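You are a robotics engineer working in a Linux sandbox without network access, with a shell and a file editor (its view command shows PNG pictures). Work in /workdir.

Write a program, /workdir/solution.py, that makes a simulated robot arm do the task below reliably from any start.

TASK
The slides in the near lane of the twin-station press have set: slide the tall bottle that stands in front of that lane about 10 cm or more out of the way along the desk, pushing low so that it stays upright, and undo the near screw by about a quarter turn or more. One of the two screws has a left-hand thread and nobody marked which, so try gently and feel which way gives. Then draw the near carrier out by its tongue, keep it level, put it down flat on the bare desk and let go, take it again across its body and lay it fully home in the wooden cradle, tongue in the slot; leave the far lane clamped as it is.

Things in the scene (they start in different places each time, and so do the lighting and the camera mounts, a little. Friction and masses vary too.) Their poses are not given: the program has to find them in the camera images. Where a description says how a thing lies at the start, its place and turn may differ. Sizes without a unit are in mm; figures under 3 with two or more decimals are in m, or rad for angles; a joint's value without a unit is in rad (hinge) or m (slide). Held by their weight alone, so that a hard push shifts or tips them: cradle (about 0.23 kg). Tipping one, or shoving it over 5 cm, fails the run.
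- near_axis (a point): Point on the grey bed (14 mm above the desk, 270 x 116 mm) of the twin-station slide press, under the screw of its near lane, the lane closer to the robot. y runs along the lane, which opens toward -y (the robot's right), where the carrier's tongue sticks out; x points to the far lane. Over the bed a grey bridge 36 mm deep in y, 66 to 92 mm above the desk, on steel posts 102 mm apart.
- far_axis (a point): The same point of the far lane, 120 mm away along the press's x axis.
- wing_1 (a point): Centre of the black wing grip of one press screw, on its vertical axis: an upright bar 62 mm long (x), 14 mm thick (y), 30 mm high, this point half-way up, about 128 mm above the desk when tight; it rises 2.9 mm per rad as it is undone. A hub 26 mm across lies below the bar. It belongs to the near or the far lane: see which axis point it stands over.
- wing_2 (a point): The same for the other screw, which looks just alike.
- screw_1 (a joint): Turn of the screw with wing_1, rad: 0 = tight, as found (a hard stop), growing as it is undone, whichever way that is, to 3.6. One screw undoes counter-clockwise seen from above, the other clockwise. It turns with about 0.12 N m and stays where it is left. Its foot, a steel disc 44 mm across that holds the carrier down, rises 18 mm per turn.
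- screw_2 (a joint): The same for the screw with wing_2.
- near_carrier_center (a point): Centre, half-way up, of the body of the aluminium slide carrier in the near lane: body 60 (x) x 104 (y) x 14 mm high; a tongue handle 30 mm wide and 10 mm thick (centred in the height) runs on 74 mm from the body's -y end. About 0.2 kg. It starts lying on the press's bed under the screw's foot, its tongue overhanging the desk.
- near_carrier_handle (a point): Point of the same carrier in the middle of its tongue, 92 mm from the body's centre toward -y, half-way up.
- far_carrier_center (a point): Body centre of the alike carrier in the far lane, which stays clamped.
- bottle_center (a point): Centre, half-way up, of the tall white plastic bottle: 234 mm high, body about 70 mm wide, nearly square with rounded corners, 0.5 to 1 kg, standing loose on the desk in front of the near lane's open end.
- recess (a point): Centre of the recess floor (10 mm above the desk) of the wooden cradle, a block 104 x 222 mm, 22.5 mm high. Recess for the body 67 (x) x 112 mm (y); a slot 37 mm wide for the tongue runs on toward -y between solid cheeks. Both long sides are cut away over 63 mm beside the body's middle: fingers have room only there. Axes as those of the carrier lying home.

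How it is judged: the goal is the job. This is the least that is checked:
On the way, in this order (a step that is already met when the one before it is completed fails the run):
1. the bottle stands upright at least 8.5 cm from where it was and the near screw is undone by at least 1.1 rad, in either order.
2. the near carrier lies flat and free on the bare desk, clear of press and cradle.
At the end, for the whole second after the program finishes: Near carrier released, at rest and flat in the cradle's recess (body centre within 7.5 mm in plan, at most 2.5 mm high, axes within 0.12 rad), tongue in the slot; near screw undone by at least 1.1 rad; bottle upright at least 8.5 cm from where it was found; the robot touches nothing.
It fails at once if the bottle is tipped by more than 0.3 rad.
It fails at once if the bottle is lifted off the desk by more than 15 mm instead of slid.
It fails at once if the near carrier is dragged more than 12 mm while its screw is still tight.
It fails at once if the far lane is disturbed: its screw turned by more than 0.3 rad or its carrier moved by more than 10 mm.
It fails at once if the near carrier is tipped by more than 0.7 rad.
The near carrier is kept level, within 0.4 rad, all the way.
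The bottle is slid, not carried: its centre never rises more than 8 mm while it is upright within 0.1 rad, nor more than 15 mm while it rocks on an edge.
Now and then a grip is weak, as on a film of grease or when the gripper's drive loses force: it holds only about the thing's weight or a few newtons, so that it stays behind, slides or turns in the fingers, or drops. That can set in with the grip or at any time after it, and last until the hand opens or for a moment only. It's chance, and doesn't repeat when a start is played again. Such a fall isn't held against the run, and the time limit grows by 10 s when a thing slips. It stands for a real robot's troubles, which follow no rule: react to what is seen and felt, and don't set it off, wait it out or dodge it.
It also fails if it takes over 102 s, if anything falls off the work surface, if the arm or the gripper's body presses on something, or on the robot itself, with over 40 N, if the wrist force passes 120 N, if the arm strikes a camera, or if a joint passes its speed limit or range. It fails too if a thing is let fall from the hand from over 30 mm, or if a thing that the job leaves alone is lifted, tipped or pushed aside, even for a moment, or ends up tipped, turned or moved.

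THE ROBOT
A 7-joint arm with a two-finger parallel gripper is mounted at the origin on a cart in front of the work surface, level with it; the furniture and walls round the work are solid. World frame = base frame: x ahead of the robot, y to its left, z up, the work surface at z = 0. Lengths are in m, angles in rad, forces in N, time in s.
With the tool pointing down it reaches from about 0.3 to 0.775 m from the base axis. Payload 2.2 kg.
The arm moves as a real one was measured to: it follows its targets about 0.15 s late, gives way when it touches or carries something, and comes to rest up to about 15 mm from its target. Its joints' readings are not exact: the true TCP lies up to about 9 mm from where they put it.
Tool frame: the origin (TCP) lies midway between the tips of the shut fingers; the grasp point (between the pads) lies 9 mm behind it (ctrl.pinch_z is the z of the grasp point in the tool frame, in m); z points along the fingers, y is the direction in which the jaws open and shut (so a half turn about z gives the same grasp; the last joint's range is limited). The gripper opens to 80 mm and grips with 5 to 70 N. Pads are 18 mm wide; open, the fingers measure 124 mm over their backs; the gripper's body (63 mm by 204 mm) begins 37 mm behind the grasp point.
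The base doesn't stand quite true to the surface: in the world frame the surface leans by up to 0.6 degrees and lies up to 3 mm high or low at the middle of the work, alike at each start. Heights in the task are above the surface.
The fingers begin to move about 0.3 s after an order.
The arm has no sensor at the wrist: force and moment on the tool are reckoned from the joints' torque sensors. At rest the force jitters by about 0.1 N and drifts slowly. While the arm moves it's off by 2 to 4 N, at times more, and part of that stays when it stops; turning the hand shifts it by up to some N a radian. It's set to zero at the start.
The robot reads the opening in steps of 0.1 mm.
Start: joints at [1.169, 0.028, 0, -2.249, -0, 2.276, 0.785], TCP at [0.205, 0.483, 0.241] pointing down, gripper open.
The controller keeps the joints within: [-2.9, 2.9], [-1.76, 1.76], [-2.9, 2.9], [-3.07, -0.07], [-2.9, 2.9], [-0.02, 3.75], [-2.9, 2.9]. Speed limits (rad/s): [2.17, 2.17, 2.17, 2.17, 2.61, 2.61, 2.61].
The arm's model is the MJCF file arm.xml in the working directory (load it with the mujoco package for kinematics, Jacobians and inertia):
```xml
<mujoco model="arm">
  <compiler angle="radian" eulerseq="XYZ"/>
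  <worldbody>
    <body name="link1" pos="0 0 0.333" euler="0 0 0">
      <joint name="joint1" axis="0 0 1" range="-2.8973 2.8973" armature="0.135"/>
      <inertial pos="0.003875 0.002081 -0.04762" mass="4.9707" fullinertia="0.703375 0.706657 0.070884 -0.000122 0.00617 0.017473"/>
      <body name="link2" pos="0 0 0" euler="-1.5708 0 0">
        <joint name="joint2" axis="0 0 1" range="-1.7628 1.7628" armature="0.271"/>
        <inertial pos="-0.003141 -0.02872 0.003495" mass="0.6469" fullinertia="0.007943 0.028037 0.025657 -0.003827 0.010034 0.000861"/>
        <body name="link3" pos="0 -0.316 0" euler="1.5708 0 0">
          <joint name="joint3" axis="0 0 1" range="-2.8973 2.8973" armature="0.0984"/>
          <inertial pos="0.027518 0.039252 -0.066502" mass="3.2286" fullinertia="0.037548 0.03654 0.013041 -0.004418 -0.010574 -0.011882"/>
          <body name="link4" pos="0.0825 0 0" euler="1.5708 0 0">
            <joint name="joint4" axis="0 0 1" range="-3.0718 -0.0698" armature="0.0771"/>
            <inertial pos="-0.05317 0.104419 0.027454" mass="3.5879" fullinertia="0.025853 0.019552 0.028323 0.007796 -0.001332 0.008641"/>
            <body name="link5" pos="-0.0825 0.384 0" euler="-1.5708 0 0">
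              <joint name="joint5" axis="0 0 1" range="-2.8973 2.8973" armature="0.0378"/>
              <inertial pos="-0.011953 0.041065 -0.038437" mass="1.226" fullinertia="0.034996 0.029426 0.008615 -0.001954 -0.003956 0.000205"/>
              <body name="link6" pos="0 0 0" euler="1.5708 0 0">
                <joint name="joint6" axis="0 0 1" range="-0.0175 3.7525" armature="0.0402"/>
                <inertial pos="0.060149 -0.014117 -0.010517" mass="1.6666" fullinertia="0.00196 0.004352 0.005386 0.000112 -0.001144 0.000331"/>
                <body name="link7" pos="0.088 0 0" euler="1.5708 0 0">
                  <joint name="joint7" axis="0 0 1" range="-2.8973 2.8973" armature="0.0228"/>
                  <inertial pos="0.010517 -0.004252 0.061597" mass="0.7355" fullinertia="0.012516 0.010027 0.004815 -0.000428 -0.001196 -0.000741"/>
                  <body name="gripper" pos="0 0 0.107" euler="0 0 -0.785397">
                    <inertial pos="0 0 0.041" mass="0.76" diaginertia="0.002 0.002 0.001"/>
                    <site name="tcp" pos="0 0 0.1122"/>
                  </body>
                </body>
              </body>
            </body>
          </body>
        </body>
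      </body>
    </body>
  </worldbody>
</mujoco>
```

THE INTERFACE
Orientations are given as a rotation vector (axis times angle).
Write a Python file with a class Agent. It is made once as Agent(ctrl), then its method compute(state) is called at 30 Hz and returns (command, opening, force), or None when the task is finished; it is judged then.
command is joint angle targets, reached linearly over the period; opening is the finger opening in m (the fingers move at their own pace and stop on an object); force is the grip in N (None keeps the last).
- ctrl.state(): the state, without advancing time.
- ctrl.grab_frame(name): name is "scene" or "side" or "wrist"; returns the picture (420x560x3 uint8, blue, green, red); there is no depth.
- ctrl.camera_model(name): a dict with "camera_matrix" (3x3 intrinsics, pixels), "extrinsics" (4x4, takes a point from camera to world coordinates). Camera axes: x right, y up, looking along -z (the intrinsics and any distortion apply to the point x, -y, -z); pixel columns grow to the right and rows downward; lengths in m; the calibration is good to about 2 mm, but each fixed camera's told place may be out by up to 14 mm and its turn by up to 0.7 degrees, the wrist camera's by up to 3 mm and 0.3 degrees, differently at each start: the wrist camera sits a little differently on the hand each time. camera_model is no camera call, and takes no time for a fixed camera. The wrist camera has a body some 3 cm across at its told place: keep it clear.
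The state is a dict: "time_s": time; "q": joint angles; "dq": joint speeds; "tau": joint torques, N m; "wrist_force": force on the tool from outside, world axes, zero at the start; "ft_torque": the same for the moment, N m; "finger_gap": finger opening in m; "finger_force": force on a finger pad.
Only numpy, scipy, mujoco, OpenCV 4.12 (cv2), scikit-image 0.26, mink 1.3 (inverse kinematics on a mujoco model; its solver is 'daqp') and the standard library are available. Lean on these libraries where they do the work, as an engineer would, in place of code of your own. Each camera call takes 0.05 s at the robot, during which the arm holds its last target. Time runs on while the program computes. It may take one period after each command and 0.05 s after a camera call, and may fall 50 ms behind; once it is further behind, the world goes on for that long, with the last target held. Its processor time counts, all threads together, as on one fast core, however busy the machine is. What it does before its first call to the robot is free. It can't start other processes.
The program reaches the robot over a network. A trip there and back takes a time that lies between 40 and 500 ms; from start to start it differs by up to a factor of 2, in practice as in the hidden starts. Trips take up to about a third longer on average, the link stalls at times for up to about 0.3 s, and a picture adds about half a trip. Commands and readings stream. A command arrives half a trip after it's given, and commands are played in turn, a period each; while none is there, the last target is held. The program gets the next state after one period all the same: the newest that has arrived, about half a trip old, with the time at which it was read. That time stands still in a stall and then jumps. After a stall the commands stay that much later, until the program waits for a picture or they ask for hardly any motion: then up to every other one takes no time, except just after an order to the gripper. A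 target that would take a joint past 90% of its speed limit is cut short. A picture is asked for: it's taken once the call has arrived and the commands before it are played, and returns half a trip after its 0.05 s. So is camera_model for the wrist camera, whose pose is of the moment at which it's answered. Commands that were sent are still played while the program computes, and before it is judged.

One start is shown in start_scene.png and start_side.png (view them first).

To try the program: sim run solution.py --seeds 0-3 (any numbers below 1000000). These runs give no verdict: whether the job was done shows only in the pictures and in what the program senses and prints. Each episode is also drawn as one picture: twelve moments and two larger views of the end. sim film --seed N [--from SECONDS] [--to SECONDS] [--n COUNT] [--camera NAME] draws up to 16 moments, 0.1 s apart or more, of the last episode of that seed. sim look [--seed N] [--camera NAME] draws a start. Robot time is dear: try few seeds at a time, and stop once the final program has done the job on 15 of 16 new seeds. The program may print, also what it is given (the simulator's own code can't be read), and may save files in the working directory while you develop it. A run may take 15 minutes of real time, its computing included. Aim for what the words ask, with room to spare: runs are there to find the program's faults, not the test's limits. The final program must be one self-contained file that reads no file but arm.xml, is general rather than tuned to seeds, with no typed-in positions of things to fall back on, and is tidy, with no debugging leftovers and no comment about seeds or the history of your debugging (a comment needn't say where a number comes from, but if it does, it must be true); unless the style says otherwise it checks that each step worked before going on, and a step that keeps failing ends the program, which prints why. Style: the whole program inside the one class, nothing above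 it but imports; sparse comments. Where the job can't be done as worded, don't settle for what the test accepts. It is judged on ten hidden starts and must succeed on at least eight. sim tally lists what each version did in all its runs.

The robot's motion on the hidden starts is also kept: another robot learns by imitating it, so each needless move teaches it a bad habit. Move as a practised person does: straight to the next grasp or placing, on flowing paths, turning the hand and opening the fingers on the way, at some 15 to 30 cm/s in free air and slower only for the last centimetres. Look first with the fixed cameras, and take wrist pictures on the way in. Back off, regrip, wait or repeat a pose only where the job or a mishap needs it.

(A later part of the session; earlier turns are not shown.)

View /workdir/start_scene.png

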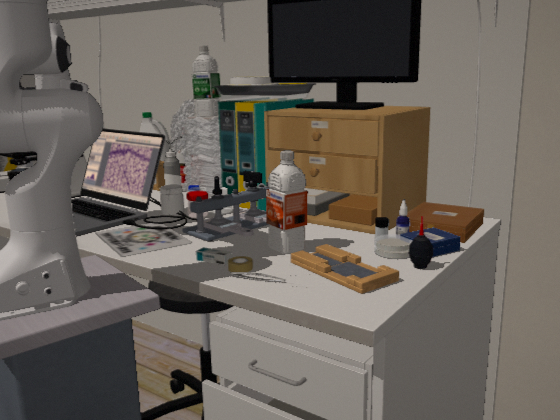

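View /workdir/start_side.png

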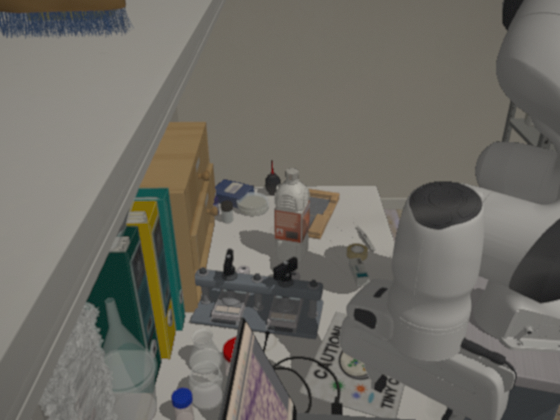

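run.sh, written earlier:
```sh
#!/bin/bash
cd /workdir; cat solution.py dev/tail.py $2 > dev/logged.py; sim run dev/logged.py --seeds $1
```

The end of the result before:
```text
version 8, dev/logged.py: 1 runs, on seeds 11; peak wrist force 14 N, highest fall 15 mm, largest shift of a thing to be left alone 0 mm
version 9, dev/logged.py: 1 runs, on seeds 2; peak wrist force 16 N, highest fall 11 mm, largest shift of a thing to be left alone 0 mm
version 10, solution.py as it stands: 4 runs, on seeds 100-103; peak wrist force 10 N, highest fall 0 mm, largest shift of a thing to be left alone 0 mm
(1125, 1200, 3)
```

```bash
cd /workdir && cat > dev/ends.py <<'E'
import sys,glob,cv2,numpy as np,os
rows=[]
for s in range(int(sys.argv[1]),int(sys.argv[2])+1):
    f=max(glob.glob(f'pics/film_*_{s}.png'),key=os.path.getmtime);im=cv2.imread(f)
    a=np.vstack([im[:225,:300],im[450:675,900:]])
    r=np.hstack([a,im[675:]]);cv2.putText(r,str(s),(310,40),0,1,(0,0,255),2);rows.append(r)
cv2.imwrite('pics/a.png',np.vstack(rows))
E
python dev/ends.py 101 103
```

View /workdir/pics/a.png

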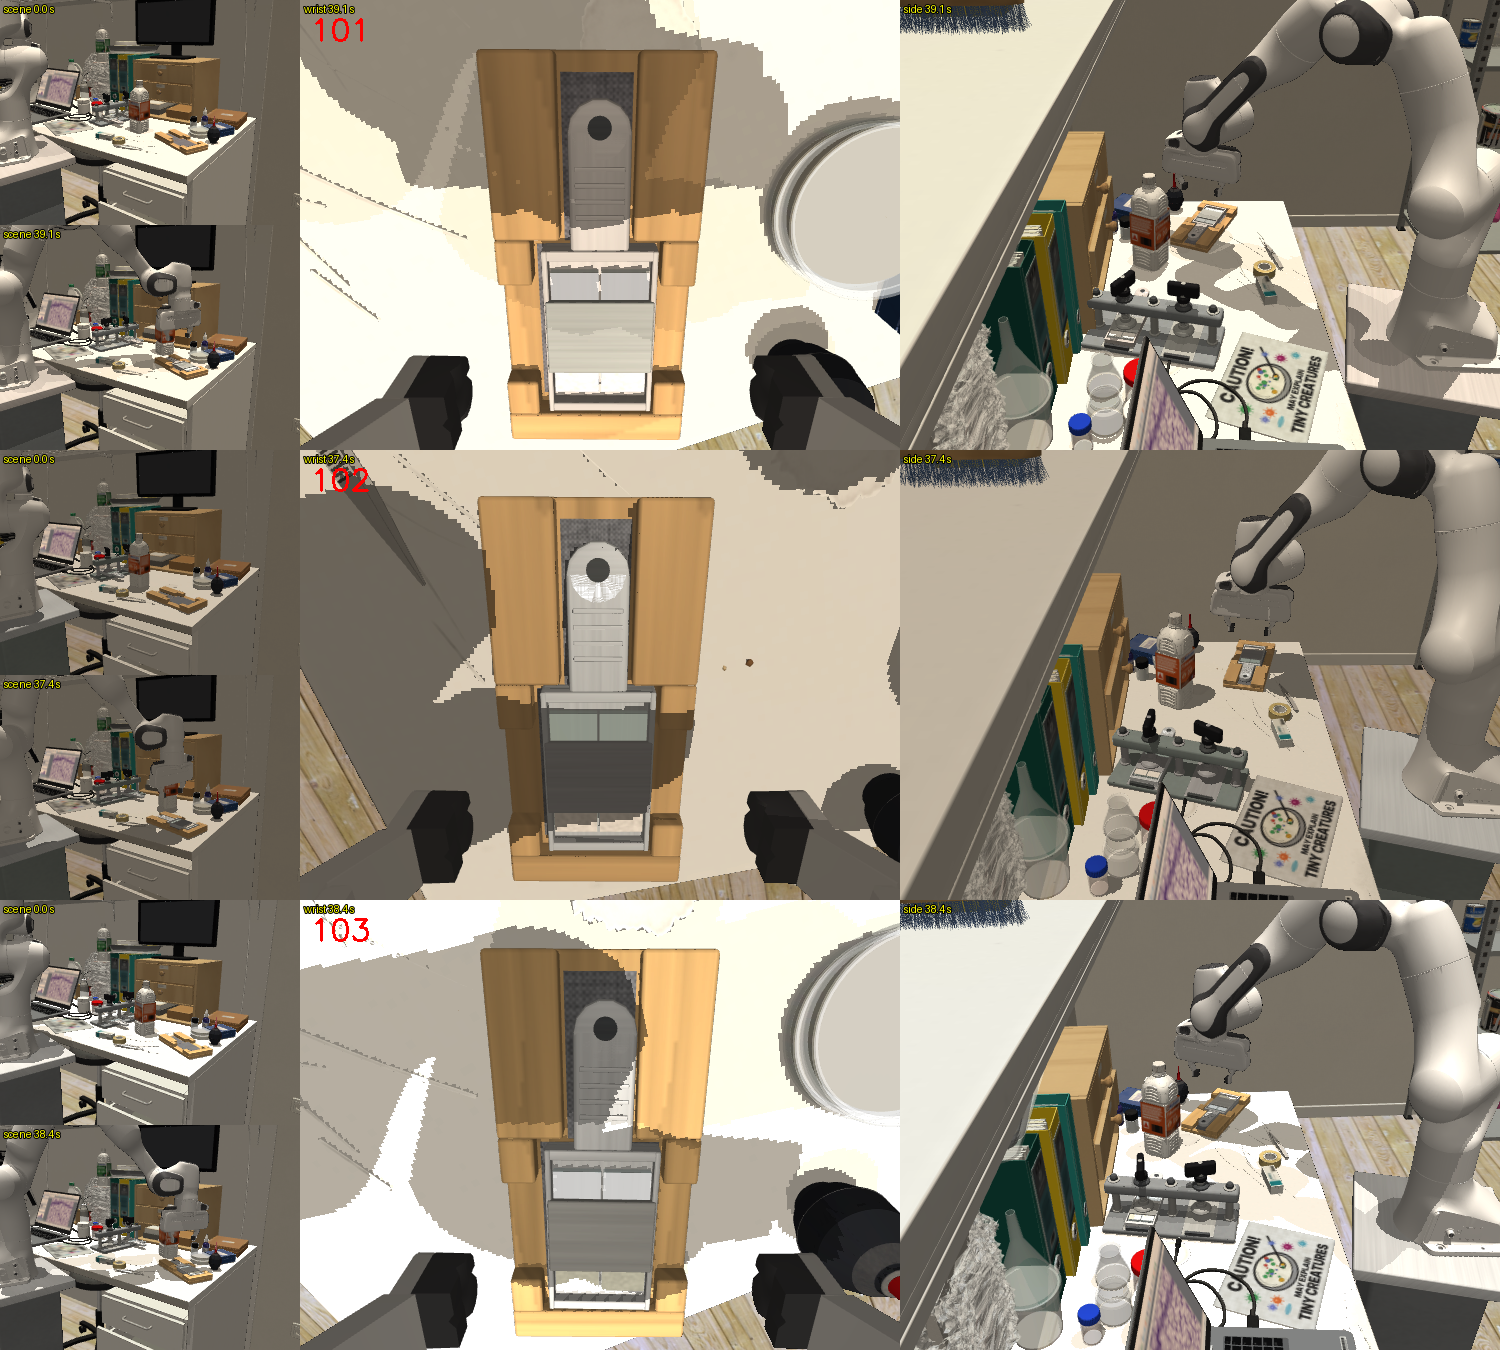

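```bash
cd /workdir && sim run solution.py --seeds 104-107; sim tally | tail -1; python dev/ends.py 104 107
```

View /workdir/pics/a.png

```text
seed 104: ran (38.97 s, 0.42 s of it while the program computed)
  peaks (forces smoothed over 0.04 s; joint_speed as a share of its limit): {'wrist_N': 11.63, 'joint_speed': 0.75}
  printed:
    Done: the bottle is aside, the near screw undone and its carrier home.
seed 105: ran (11.71 s, 0.21 s of it while the program computed)
  peaks (forces smoothed over 0.04 s; joint_speed as a share of its limit): {'wrist_N': 3.45, 'joint_speed': 0.68}
  printed:
    Stopped: cannot see the press's bridge
seed 106: ran (37.48 s, 0.42 s of it while the program computed)
  peaks (forces smoothed over 0.04 s; joint_speed as a share of its limit): {'wrist_N': 8.62, 'joint_speed': 0.75}
  printed:
    Done: the bottle is aside, the near screw undone and its carrier home.
seed 107: ran (35.8 s, 0.41 s of it while the program computed)
  peaks (forces smoothed over 0.04 s; joint_speed as a share of its limit): {'wrist_N': 7.54, 'joint_speed': 0.75}
  printed:
    Done: the bottle is aside, the near screw undone and its carrier home.
seed 104 drawn, picture: /workdir/pics/film_35_104.png
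seed 105 drawn, picture: /workdir/pics/film_35_105.png
seed 106 drawn, picture: /workdir/pics/film_35_106.png
seed 107 drawn, picture: /workdir/pics/film_35_107.png
4 run
version 10, solution.py as it stands: 8 runs, on seeds 100-107; peak wrist force 12 N, highest fall 0 mm, largest shift of a thing to be left alone 0 mm
```

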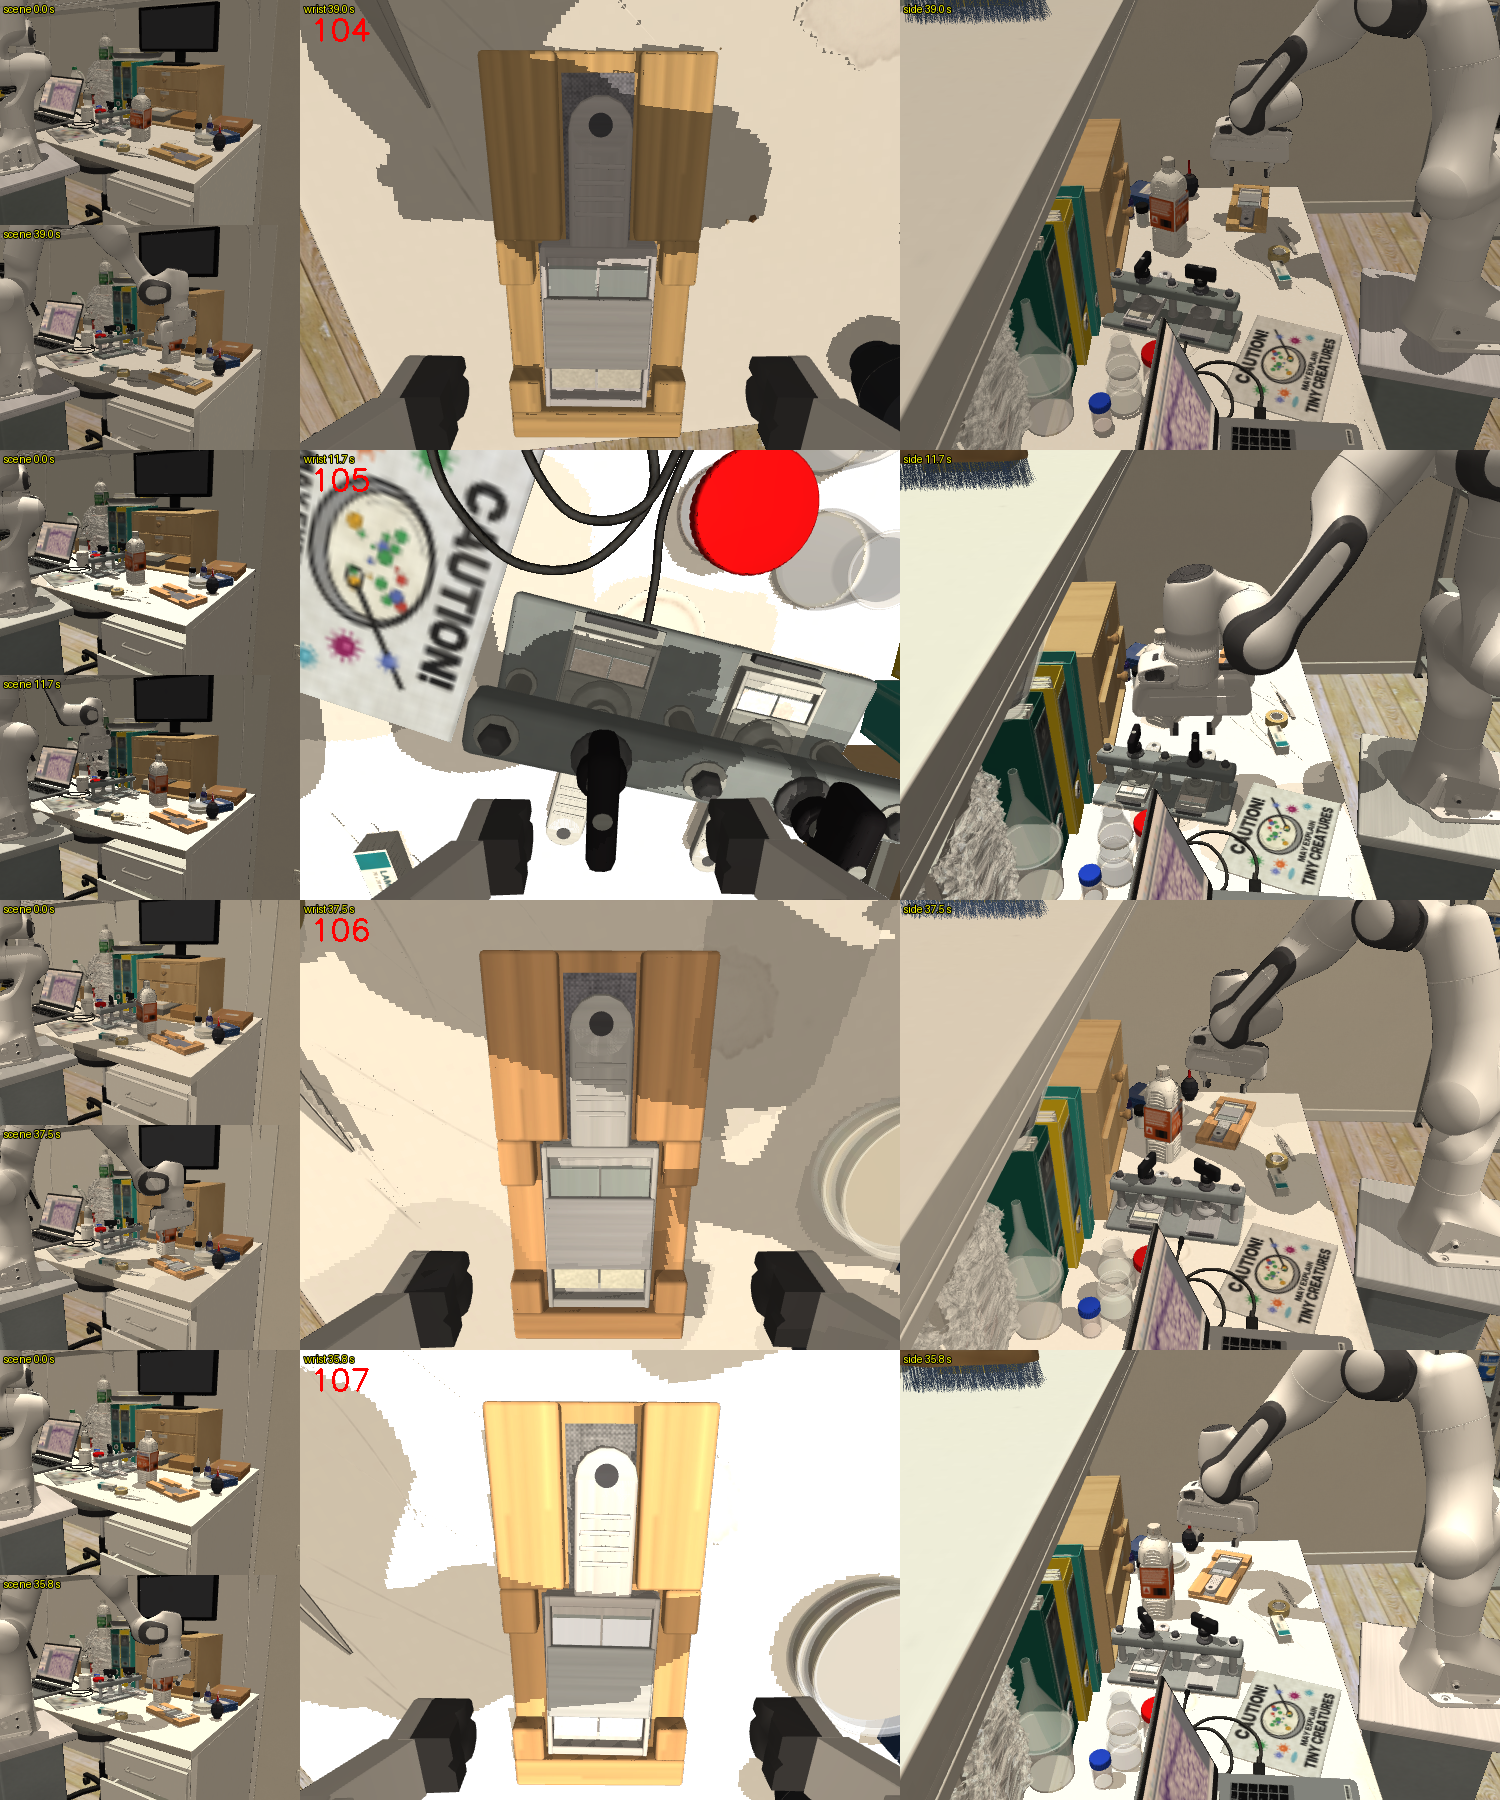

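```bash
cd /workdir && cat dev/tail.py; sed -n 1,80p dev/rep.py; ls data dev; dev/run.sh 105
```

```text


import pickle, os, time
Base=Agent
class Rec:
    def __init__(s,c,o): s.c=c;s.o=o
    def grab_frame(s,n):
        s.o.last=[n,s.c.grab_frame(n)];return s.o.last[1]
    def camera_model(s,n):
        m=s.c.camera_model(n);s.o.models[n]=m;return m
    def state(s): return s.c.state()
class Agent(Base):
    def __init__(s,c):
        s.log=[];s.pics=[];s.fits=[];s.models={};s.ev=[]
        super().__init__(Rec(c,s))
    def say(s,*a): s.ev.append(f"{s.state['time_s']:.1f} "+' '.join(str(np.round(x,4).tolist()) if isinstance(x,(np.ndarray,float,np.floating)) else str(x) for x in a))
    def make_view(s,*a):
        v=super().make_view(*a);v['k']=len(s.pics);s.pics.append(s.last+[s.state,s.pose.copy()]);return v
    def fit(s,v,name,starts,*a,**k):
        t=time.process_time();r=super().fit(v,name,starts,*a,**k)
        s.fits.append((v['k'],v['origin'].copy(),name,np.array(starts),a,k,r[0].copy(),r[1],np.packbits(v['valid']>0)))
        s.say('fit',v['k'],name,r[0],'d',(r[0]-starts[len(starts)//2]),'q',round(float(r[1]),2),'cpu',round(time.process_time()-t,2));return r
    def is_home(s,v,t):
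        r=super().is_home(v,t);m=np.array([s.HOLE,s.GLASS]);s.say('HOME',r,s.local(s.cradle,s.place(s.carrier,m))-m-[0,0,.01]);return r
    def parking_spot(s):
        r=super().parking_spot();s.say('spot',s.local(s.press,r[:3]),'bottle',s.local(s.press,s.bottle[:3]),s.bottle,'cradle end',s.local(s.press,s.cradle_ends())[:,1].max());return r
    def find_fallen(s,*a,**k):
        r=super().find_fallen(*a,**k);s.say('carrier',r,'rel',s.local(s.press,r[:3]));return r
    def set_down(s,h):
        yield from super().set_down(h);s.say('touch - expected',s.hand()[2]-h)
    def detour(s,*a):
        r=super().detour(*a);s.say('detour',r[0]);return r
    def plan_push(s,*a):
        r=super().plan_push(*a);s.say('angle',np.array(r));return r
    def close(s,w,f):
        r=yield from super().close(w,f);s.say('close',w,r,s.state['finger_gap'],'err',s.hand()-s.pose);return r
    def release(s,*a,**k):
        s.say('release',s.hand(),'err',s.hand()-s.pose,s.state['finger_gap']);yield from super().release(*a,**k)
    def screw_gives(s,w,l):
        r=yield from super().screw_gives(w,l);s.say('gives',w,r,s.twist());return r
    def compute(s,st):
        try: r=super().compute(st)
        except Exception:
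            import traceback;print(traceback.format_exc());r=None
        if r is None:
            k=0
            while True:
                try: f=open(f'/workdir/data/r{k}.pkl','xb');break
                except FileExistsError: k+=1
            pickle.dump(dict(log=s.log,pics=s.pics,fits=s.fits,models=s.models,mount=s.wrist_mount,ev=s.ev),f);f.close()
            print('saved r',k)
        else:
            g=s.steps;n=[]
            while g is not None: n.append(g.gi_code.co_name);g=g.gi_yieldfrom
            s.log.append((st,r,s.pose.copy(),s.hand(),s.trim.copy(),'/'.join(dict.fromkeys(n[1:]))))
        return r
from common import *
import sys,os
os.chdir('/workdir');sys.path.insert(0,'/workdir')
from solution import Agent
load=lambda k:pickle.load(open(f'/workdir/data/r{k}.pkl','rb'))
class Fake:
    def grab_frame(s,n): return s.p[1]
    def state(s): return s.p[2]
    def camera_model(s,n): return s.d['models'][n]
F=Fake();A=Agent(F);A.trail.append(0)
def view(d,i):
    F.d=d;F.p=d['pics'][i];A.wrist_matrix=d['models']['wrist']['camera_matrix'];A.wrist_mount=d['mount'];A.pose=F.p[3].copy();return A.look(F.p[0])
def overlay(im,v,name,pose,col=(0,255,0)):
    c=np.zeros(im.shape[:2],'f4')
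    for part,sh in A.shapes[name][1]: cv2.fillConvexPoly(c,cv2.convexHull((A.project(v,A.place(pose,part))*16).astype('i4')),sh,shift=4)
    im[c>cv2.erode(c,cv2.getStructuringElement(1,(3,3)))]=col
def drawn(d):
    ims=[(255*(p[1]/255.)**.7).astype('u1') for p in d['pics']]
    for k,o,name,st,a,kw,pose,q,_ in d['fits']:
        v=view(d,k)
        if name=='pads': v=A.make_view(d['pics'][k][1],A.wrist_matrix,A.wrist_mount)
        v['origin']=o;overlay(ims[k],v,name,pose,(0,0,255) if name in('glass','hole') else (0,255,0))
    return ims
if __name__=='__main__':
    d=load(sys.argv[1]);print('\n'.join(d['ev']))
    tile([im for im,p in zip(drawn(d),d['pics']) if p[0]=='wrist'] or drawn(d),3)
    if len(sys.argv)>2:
        t0,t1,n=map(float,sys.argv[2:5])
        for st,r,p,h,tr,name in [l for l in d['log'] if t0<=l[0]['time_s']<=t1][::int(n)]:
            print(f"{st['time_s']:.2f}",name[-22:],h[:4].round(3),'e',((h-p)[:4]*1000).round(1),'F',st['wrist_force'].round(1),'t7 %.2f gap %.1f ff %.0f'%(st['tau'][6],st['finger_gap']*1000,st['finger_force']))
data:
p0.pkl
plant.npy
r0.pkl
r1.pkl
r10.pkl
r11.pkl
r12.pkl
r13.pkl
r2.pkl
r3.pkl
r4.pkl
r5.pkl
r6.pkl
r7.pkl
r8.pkl
r9.pkl
s0.pkl
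s1.pkl
s10.pkl
s11.pkl
s2.pkl
s3.pkl
s4.pkl
s5.pkl
s6.pkl
s7.pkl
s8.pkl
s9.pkl

dev:
a.py
b.py
c.py
c2.py
common.py
dry.py
ends.py
ident.py
ident2.py
ik.py
ik2.py
inj.tpl
inj1.py
inj2.py
j.py
logged.py
new_mid.py
plant.py
probe0.py
probe1.py
rep.py
run.sh
sum.py
tail.py
vis.py
seed 105: ran (11.83 s, 0.3 s of it while the program computed)
  peaks (forces smoothed over 0.04 s; joint_speed as a share of its limit): {'wrist_N': 3.46, 'joint_speed': 0.68}
  printed:
    Stopped: cannot see the press's bridge
    saved r 14
seed 105 drawn, picture: /workdir/pics/film_36_105.png
1 run
```

```bash
cd /workdir && python dev/rep.py 14; cat > dev/bolt.py <<'E'
from rep import *
ims=[]
for k in range(15):
    d=load(k)
    for f in d['fits']:
        if f[2]=='bolts':
            v=view(d,f[0]);pose,q=A.fit(v,'bolts',list(f[3]),*f[4],**f[5])
            print(k,round(float(q),2),pose.round(4),(pose-f[3][len(f[3])//2]).round(4))
            im=(255*(d['pics'][f[0]][1]/255.)**.6).astype('u1');overlay(im,v,'bolts',pose);ims.append(im[120:])
tile(ims,3)
E
cp pics/a.png pics/b.png; python dev/bolt.py
```

View /workdir/pics/a.png

```text
0.4 fit 0 label [0.4956, -0.0822, 0.0, -0.0538] d [0.0047, -0.0308, 0.0, -0.0538] q 0.67 cpu 0.02
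0.4 fit 0 press [0.4494, 0.1717, 0.0, -0.0072] d [-0.0462, 0.0338, 0.0, -0.0072] q 0.35 cpu 0.04
0.4 fit 0 wing [0.4541, 0.1459, 0.0, 1.8381] d [0.0047, -0.0257, 0.0, 0.2381] q 0.87 cpu 0.02
0.4 fit 1 label [0.5157, -0.0411, 0.0, -0.0421] d [0.0202, 0.0411, 0.0, 0.0117] q 0.72 cpu 0.01
0.4 fit 1 cradle [0.4995, -0.3728, -0.0, 3.1007] d [0.0127, -0.0118, -0.0, -0.0493] q 0.77 cpu 0.09
0.4 fit 2 pads [-0.0018, 0.0041, -0.0005, 0.0] d [-0.0018, 0.0041, -0.0005, 0.0] q 0.53 cpu 0.02
0.4 angle [-0.26, 0.12]
4.4 fit 3 label [0.497, -0.0704, 0.0, -0.0963] d [0.0014, 0.0118, 0.0, -0.1463] q 0.52 cpu 0.05
4.4 fit 3 cradle [0.4971, -0.3781, -0.0, 3.0943] d [-0.0039, -0.017, -0.0, -0.0064] q 0.75 cpu 0.03
4.4 angle [-0.26, 0.12]
10.2 fit 4 label [0.6116, -0.0978, 0.0, -0.3039] d [0.045, -0.0089, 0.0, -0.3039] q 0.76 cpu 0.01
10.4 fit 5 bolts [0.434, 0.1739, 0.0144, -0.0087] d [-0.0168, -0.0095, 0.0144, -0.0015] q 0.29 cpu 0.04
8 0.71 [ 0.4685  0.0932  0.0017 -0.0513] [0.0013 0.0033 0.0017 0.0132]
9 0.72 [ 0.4549  0.1405  0.0025 -0.0462] [ 0.006  -0.0028  0.0025 -0.003 ]
10 0.74 [ 0.453   0.1135  0.0022 -0.073 ] [ 0.0069 -0.0038  0.0022 -0.0081]
11 0.68 [ 0.4675  0.134   0.0018 -0.0338] [ 0.006  -0.0011  0.0018 -0.0042]
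12 0.73 [ 0.4528  0.1131  0.0015 -0.0767] [ 0.0065 -0.0042  0.0015 -0.0118]
13 0.75 [ 0.4552  0.0993  0.0019 -0.0622] [0.004  0.0021 0.0019 0.0183]
14 0.29 [ 0.434   0.1739  0.0144 -0.0087] [-0.0168 -0.0095  0.0144 -0.0015]
```

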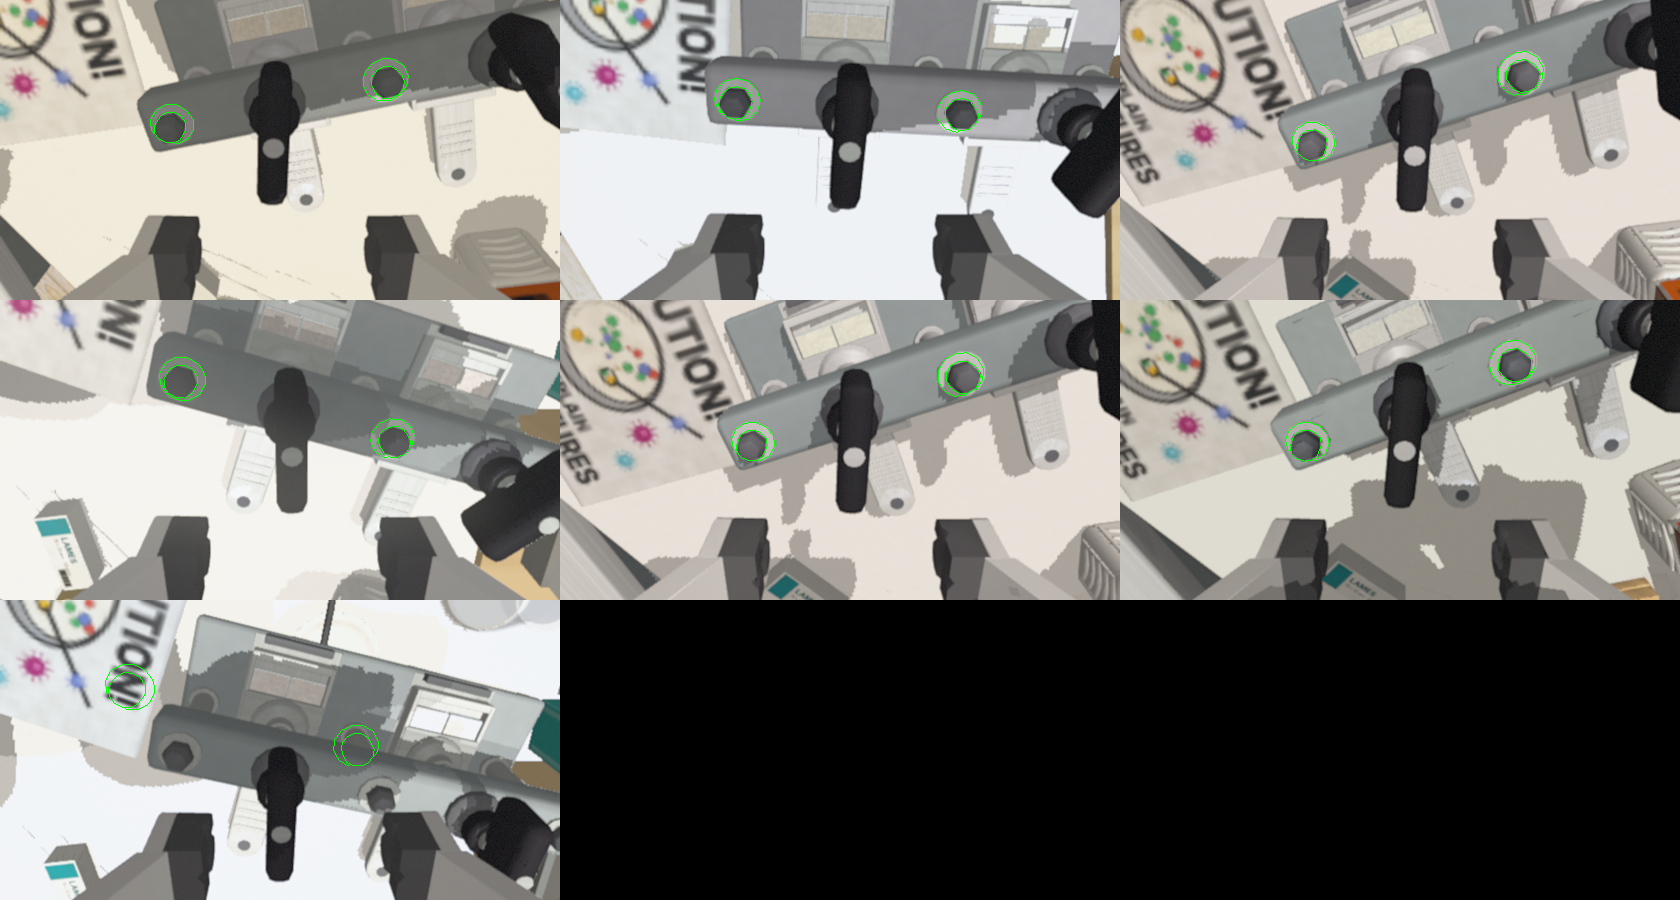

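```bash
cd /workdir && cat dev/common.py; cat > dev/surv.py <<'E'
from rep import *
ims=[]
def one(tag,img,m,truth=None):
    side=A.make_view(img,m['camera_matrix'],m['extrinsics'])
    found=[A.fit(side,"label",A.turned(s,-0.6,0.7,0.3),0.06,size=160) for s in A.patches(side,"label",0.105)]
    b=A.best('b',.3,*found)
    p,q=A.fit(side,'press',A.turned(b+[0,.22,0,0],-.4,.41,.08),.1)
    w,qw=A.fit(side,'wing',A.turned(p,0,np.pi,.2),.012,size=100)
    print(tag,'press',p.round(3),'q%.2f'%q,'wing-press',((w-p)[:2]*1000).round(0),'yaw %.2f q%.2f'%(w[3]%np.pi,qw), '' if truth is None else ('truth-press',((truth-p)*1000).round(0)))
    im=(255*(img/255.)**.7).astype('u1');overlay(im,side,'press',p);overlay(im,side,'wing',w,(0,0,255))
    u,v=A.project(side,A.place(p,[.06,0,.06])).astype(int);ims.append(cv2.resize(im[v-65:v+65,u-90:u+90],None,fx=2,fy=2,interpolation=0))
for k in range(12):
    d=pickle.load(open(f'data/s{k}.pkl','rb'))
    if k==0: print(type(d),d.keys(),type(d['side']))
    one(f's{k}',*d['side'][:2])
for k in range(8,15):
    d=load(k);f=d['fits'];lab=[x for x in f if x[2]=='label'];sh=[x for x in lab if x[0]==3][0][6]-max([x for x in lab if x[0]==0],key=lambda x:x[7])[6]
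    t=[x for x in f if x[2]=='bolts'][0][6]-sh*[1,1,0,0]
    one(f'r{k}',d['pics'][0][1],d['models']['side'],t)
tile(ims,5)
E
python dev/surv.py
```

View /workdir/pics/a.png

```text
import numpy as np, pickle, cv2, mujoco
np.set_printoptions(precision=4,suppress=True,linewidth=160)
def proj(cam,P):
    E=cam['extrinsics'];K=cam['camera_matrix']
    p=(np.asarray(P)-E[:3,3])@E[:3,:3]*[1,-1,-1]
    return p[...,:2]/p[...,2:]*K[0,0]+K[:2,2]
def back(cam,uv,z):
    E=cam['extrinsics'];K=cam['camera_matrix']
    uv=np.asarray(uv,float)
    d=np.concatenate([(uv-K[:2,2])/K[0,0],np.ones(uv.shape[:-1]+(1,))],-1)*[1,-1,-1]@E[:3,:3].T
    return E[:3,3]+d*((z-E[2,3])/d[...,2:])
def ortho(img,cam,z=0,x=(0.15,0.85),y=(-0.55,0.45),r=0.001,grid=True):
    xs=np.arange(x[1],x[0],-r);ys=np.arange(y[1],y[0],-r)
    X,Y=np.meshgrid(xs,ys,indexing='ij')
    uv=proj(cam,np.stack([X,Y,0*X+z],-1)).astype('f4')
    o=cv2.remap(img,uv[...,0],uv[...,1],cv2.INTER_CUBIC)
    if grid:
      for gx in np.arange(np.ceil(x[0]*10)/10,x[1],.1):
        i=int((x[1]-gx)/r);cv2.line(o,(0,i),(o.shape[1],i),(0,255,0),1);cv2.putText(o,f'{gx:.1f}',(2,i-2),0,.4,(0,0,255))
      for gy in np.arange(np.ceil(y[0]*10)/10,y[1],.1):
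        j=int((y[1]-gy)/r);cv2.line(o,(j,0),(j,o.shape[0]),(0,255,0),1);cv2.putText(o,f'{gy:.1f}',(j+2,12),0,.4,(0,0,255))
    return o
M=mujoco.MjModel.from_xml_path('/workdir/arm.xml');D=mujoco.MjData(M)
def fk(q):
    D.qpos[:]=q;mujoco.mj_kinematics(M,D);T=np.eye(4);T[:3,:3]=D.site_xmat[0].reshape(3,3);T[:3,3]=D.site_xpos[0];return T
def local(img,cam,pose,z,x=(-.07,.07),y=(-.17,.09),r=0.00025,gam=.6):
    X,Y=np.meshgrid(np.arange(*x,r),np.arange(y[1],y[0],-r))
    c,s=np.cos(pose[-1]),np.sin(pose[-1])
    uv=proj(cam,np.stack([pose[0]+c*X-s*Y,pose[1]+s*X+c*Y,0*X+z],-1)).astype('f4')
    o=(255*(cv2.remap(img,uv[...,0],uv[...,1],cv2.INTER_CUBIC)/255.)**gam).astype('u1')
    for g in range(-300,300,10):
        j=int(round((g/1000-x[0])/r));i=int(round((y[1]-g/1000)/r))
        if 0<=j<o.shape[1]:
            o[::6,j]=(0,160,0)
            if g%20==0:cv2.putText(o,str(g),(j-10,12),0,.4,(0,0,255))
        if 0<=i<o.shape[0]:
            o[i,::6]=(0,160,0);cv2.putText(o,str(g),(0,i+4),0,.4,(0,0,255))
    return o
def show(dbg,S=260):
    crop,drawn,col=dbg
    im=np.clip(col**.6*220,0,255).astype('u1');m=cv2.cvtColor((crop*127+128).astype('u1'),8)
    ed=drawn>cv2.erode(drawn,cv2.getStructuringElement(1,(3,3)))
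    o=[]
    for a in (im,m):
        a=a.copy();a[ed]=(0,255,0);f=S/max(a.shape);a=cv2.resize(a,None,fx=f,fy=f,interpolation=cv2.INTER_AREA)[:S,:S]
        c=np.zeros((S,S,3),'u1');c[:a.shape[0],:a.shape[1]]=a;o.append(c)
    return np.hstack(o)
def tile(ims,n,name='a'):
    ims=list(ims)+[ims[0]*0]*(-len(ims)%n)
    cv2.imwrite(f'/workdir/pics/{name}.png',np.vstack([np.hstack(ims[i:i+n]) for i in range(0,len(ims),n)]))
<class 'dict'> dict_keys(['st', 'scene', 'side', 'wrist']) <class 'tuple'>
s0 press [ 0.446  0.147  0.    -0.016] q0.47 wing-press [-2.  5.] yaw 1.54 q0.86 
s1 press [0.456 0.133 0.    0.1  ] q0.55 wing-press [1. 2.] yaw 1.69 q0.89 
s2 press [ 0.469  0.124  0.    -0.088] q0.50 wing-press [-3.  1.] yaw 1.13 q0.88 
s3 press [0.457 0.082 0.    0.015] q0.58 wing-press [-2. -1.] yaw 1.64 q0.86 
s4 press [ 0.469  0.126  0.    -0.067] q0.49 wing-press [-2.  2.] yaw 1.50 q0.87 
s5 press [ 0.466  0.135  0.    -0.037] q0.49 wing-press [-1. -0.] yaw 1.10 q0.80 
s6 press [ 0.462  0.105  0.    -0.028] q0.59 wing-press [-0. -1.] yaw 1.47 q0.91 
s7 press [ 0.467  0.147  0.    -0.051] q0.50 wing-press [-0. -1.] yaw 1.29 q0.87 
s8 press [0.454 0.114 0.    0.068] q0.53 wing-press [-1.  1.] yaw 1.59 q0.82 
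s9 press [0.466 0.126 0.    0.078] q0.47 wing-press [-1.  4.] yaw 2.14 q0.81 
s10 press [ 0.469  0.118  0.    -0.065] q0.47 wing-press [-1.  2.] yaw 1.30 q0.71 
s11 press [ 0.474  0.108  0.    -0.08 ] q0.54 wing-press [-0. -1.] yaw 1.13 q0.85 
r8 press [ 0.469  0.118  0.    -0.065] q0.46 wing-press [-1.  1.] yaw 1.31 q0.71 ('truth-press', array([ 1.,  3.,  2., 13.]))
r9 press [ 0.461  0.146  0.    -0.043] q0.57 wing-press [-1.  1.] yaw 1.58 q0.87 ('truth-press', array([ 6., -3.,  3., -3.]))
r10 press [ 0.474  0.107  0.    -0.065] q0.54 wing-press [-1. -0.] yaw 1.15 q0.86 ('truth-press', array([ 7., -4.,  2., -8.]))
r11 press [ 0.464  0.132  0.    -0.03 ] q0.47 wing-press [-1.  1.] yaw 1.84 q0.89 ('truth-press', array([ 6., -1.,  2., -4.]))
r12 press [ 0.474  0.107  0.    -0.065] q0.54 wing-press [-1. -0.] yaw 1.15 q0.86 ('truth-press', array([  7.,  -4.,   2., -12.]))
r13 press [ 0.467  0.124  0.    -0.081] q0.50 wing-press [-1.  1.] yaw 1.12 q0.88 ('truth-press', array([ 4.,  2.,  2., 18.]))
r14 press [ 0.449  0.172  0.    -0.007] q0.35 wing-press [  5. -26.] yaw 1.84 q0.87 ('truth-press', array([-17., -10.,  14.,  -1.]))
```

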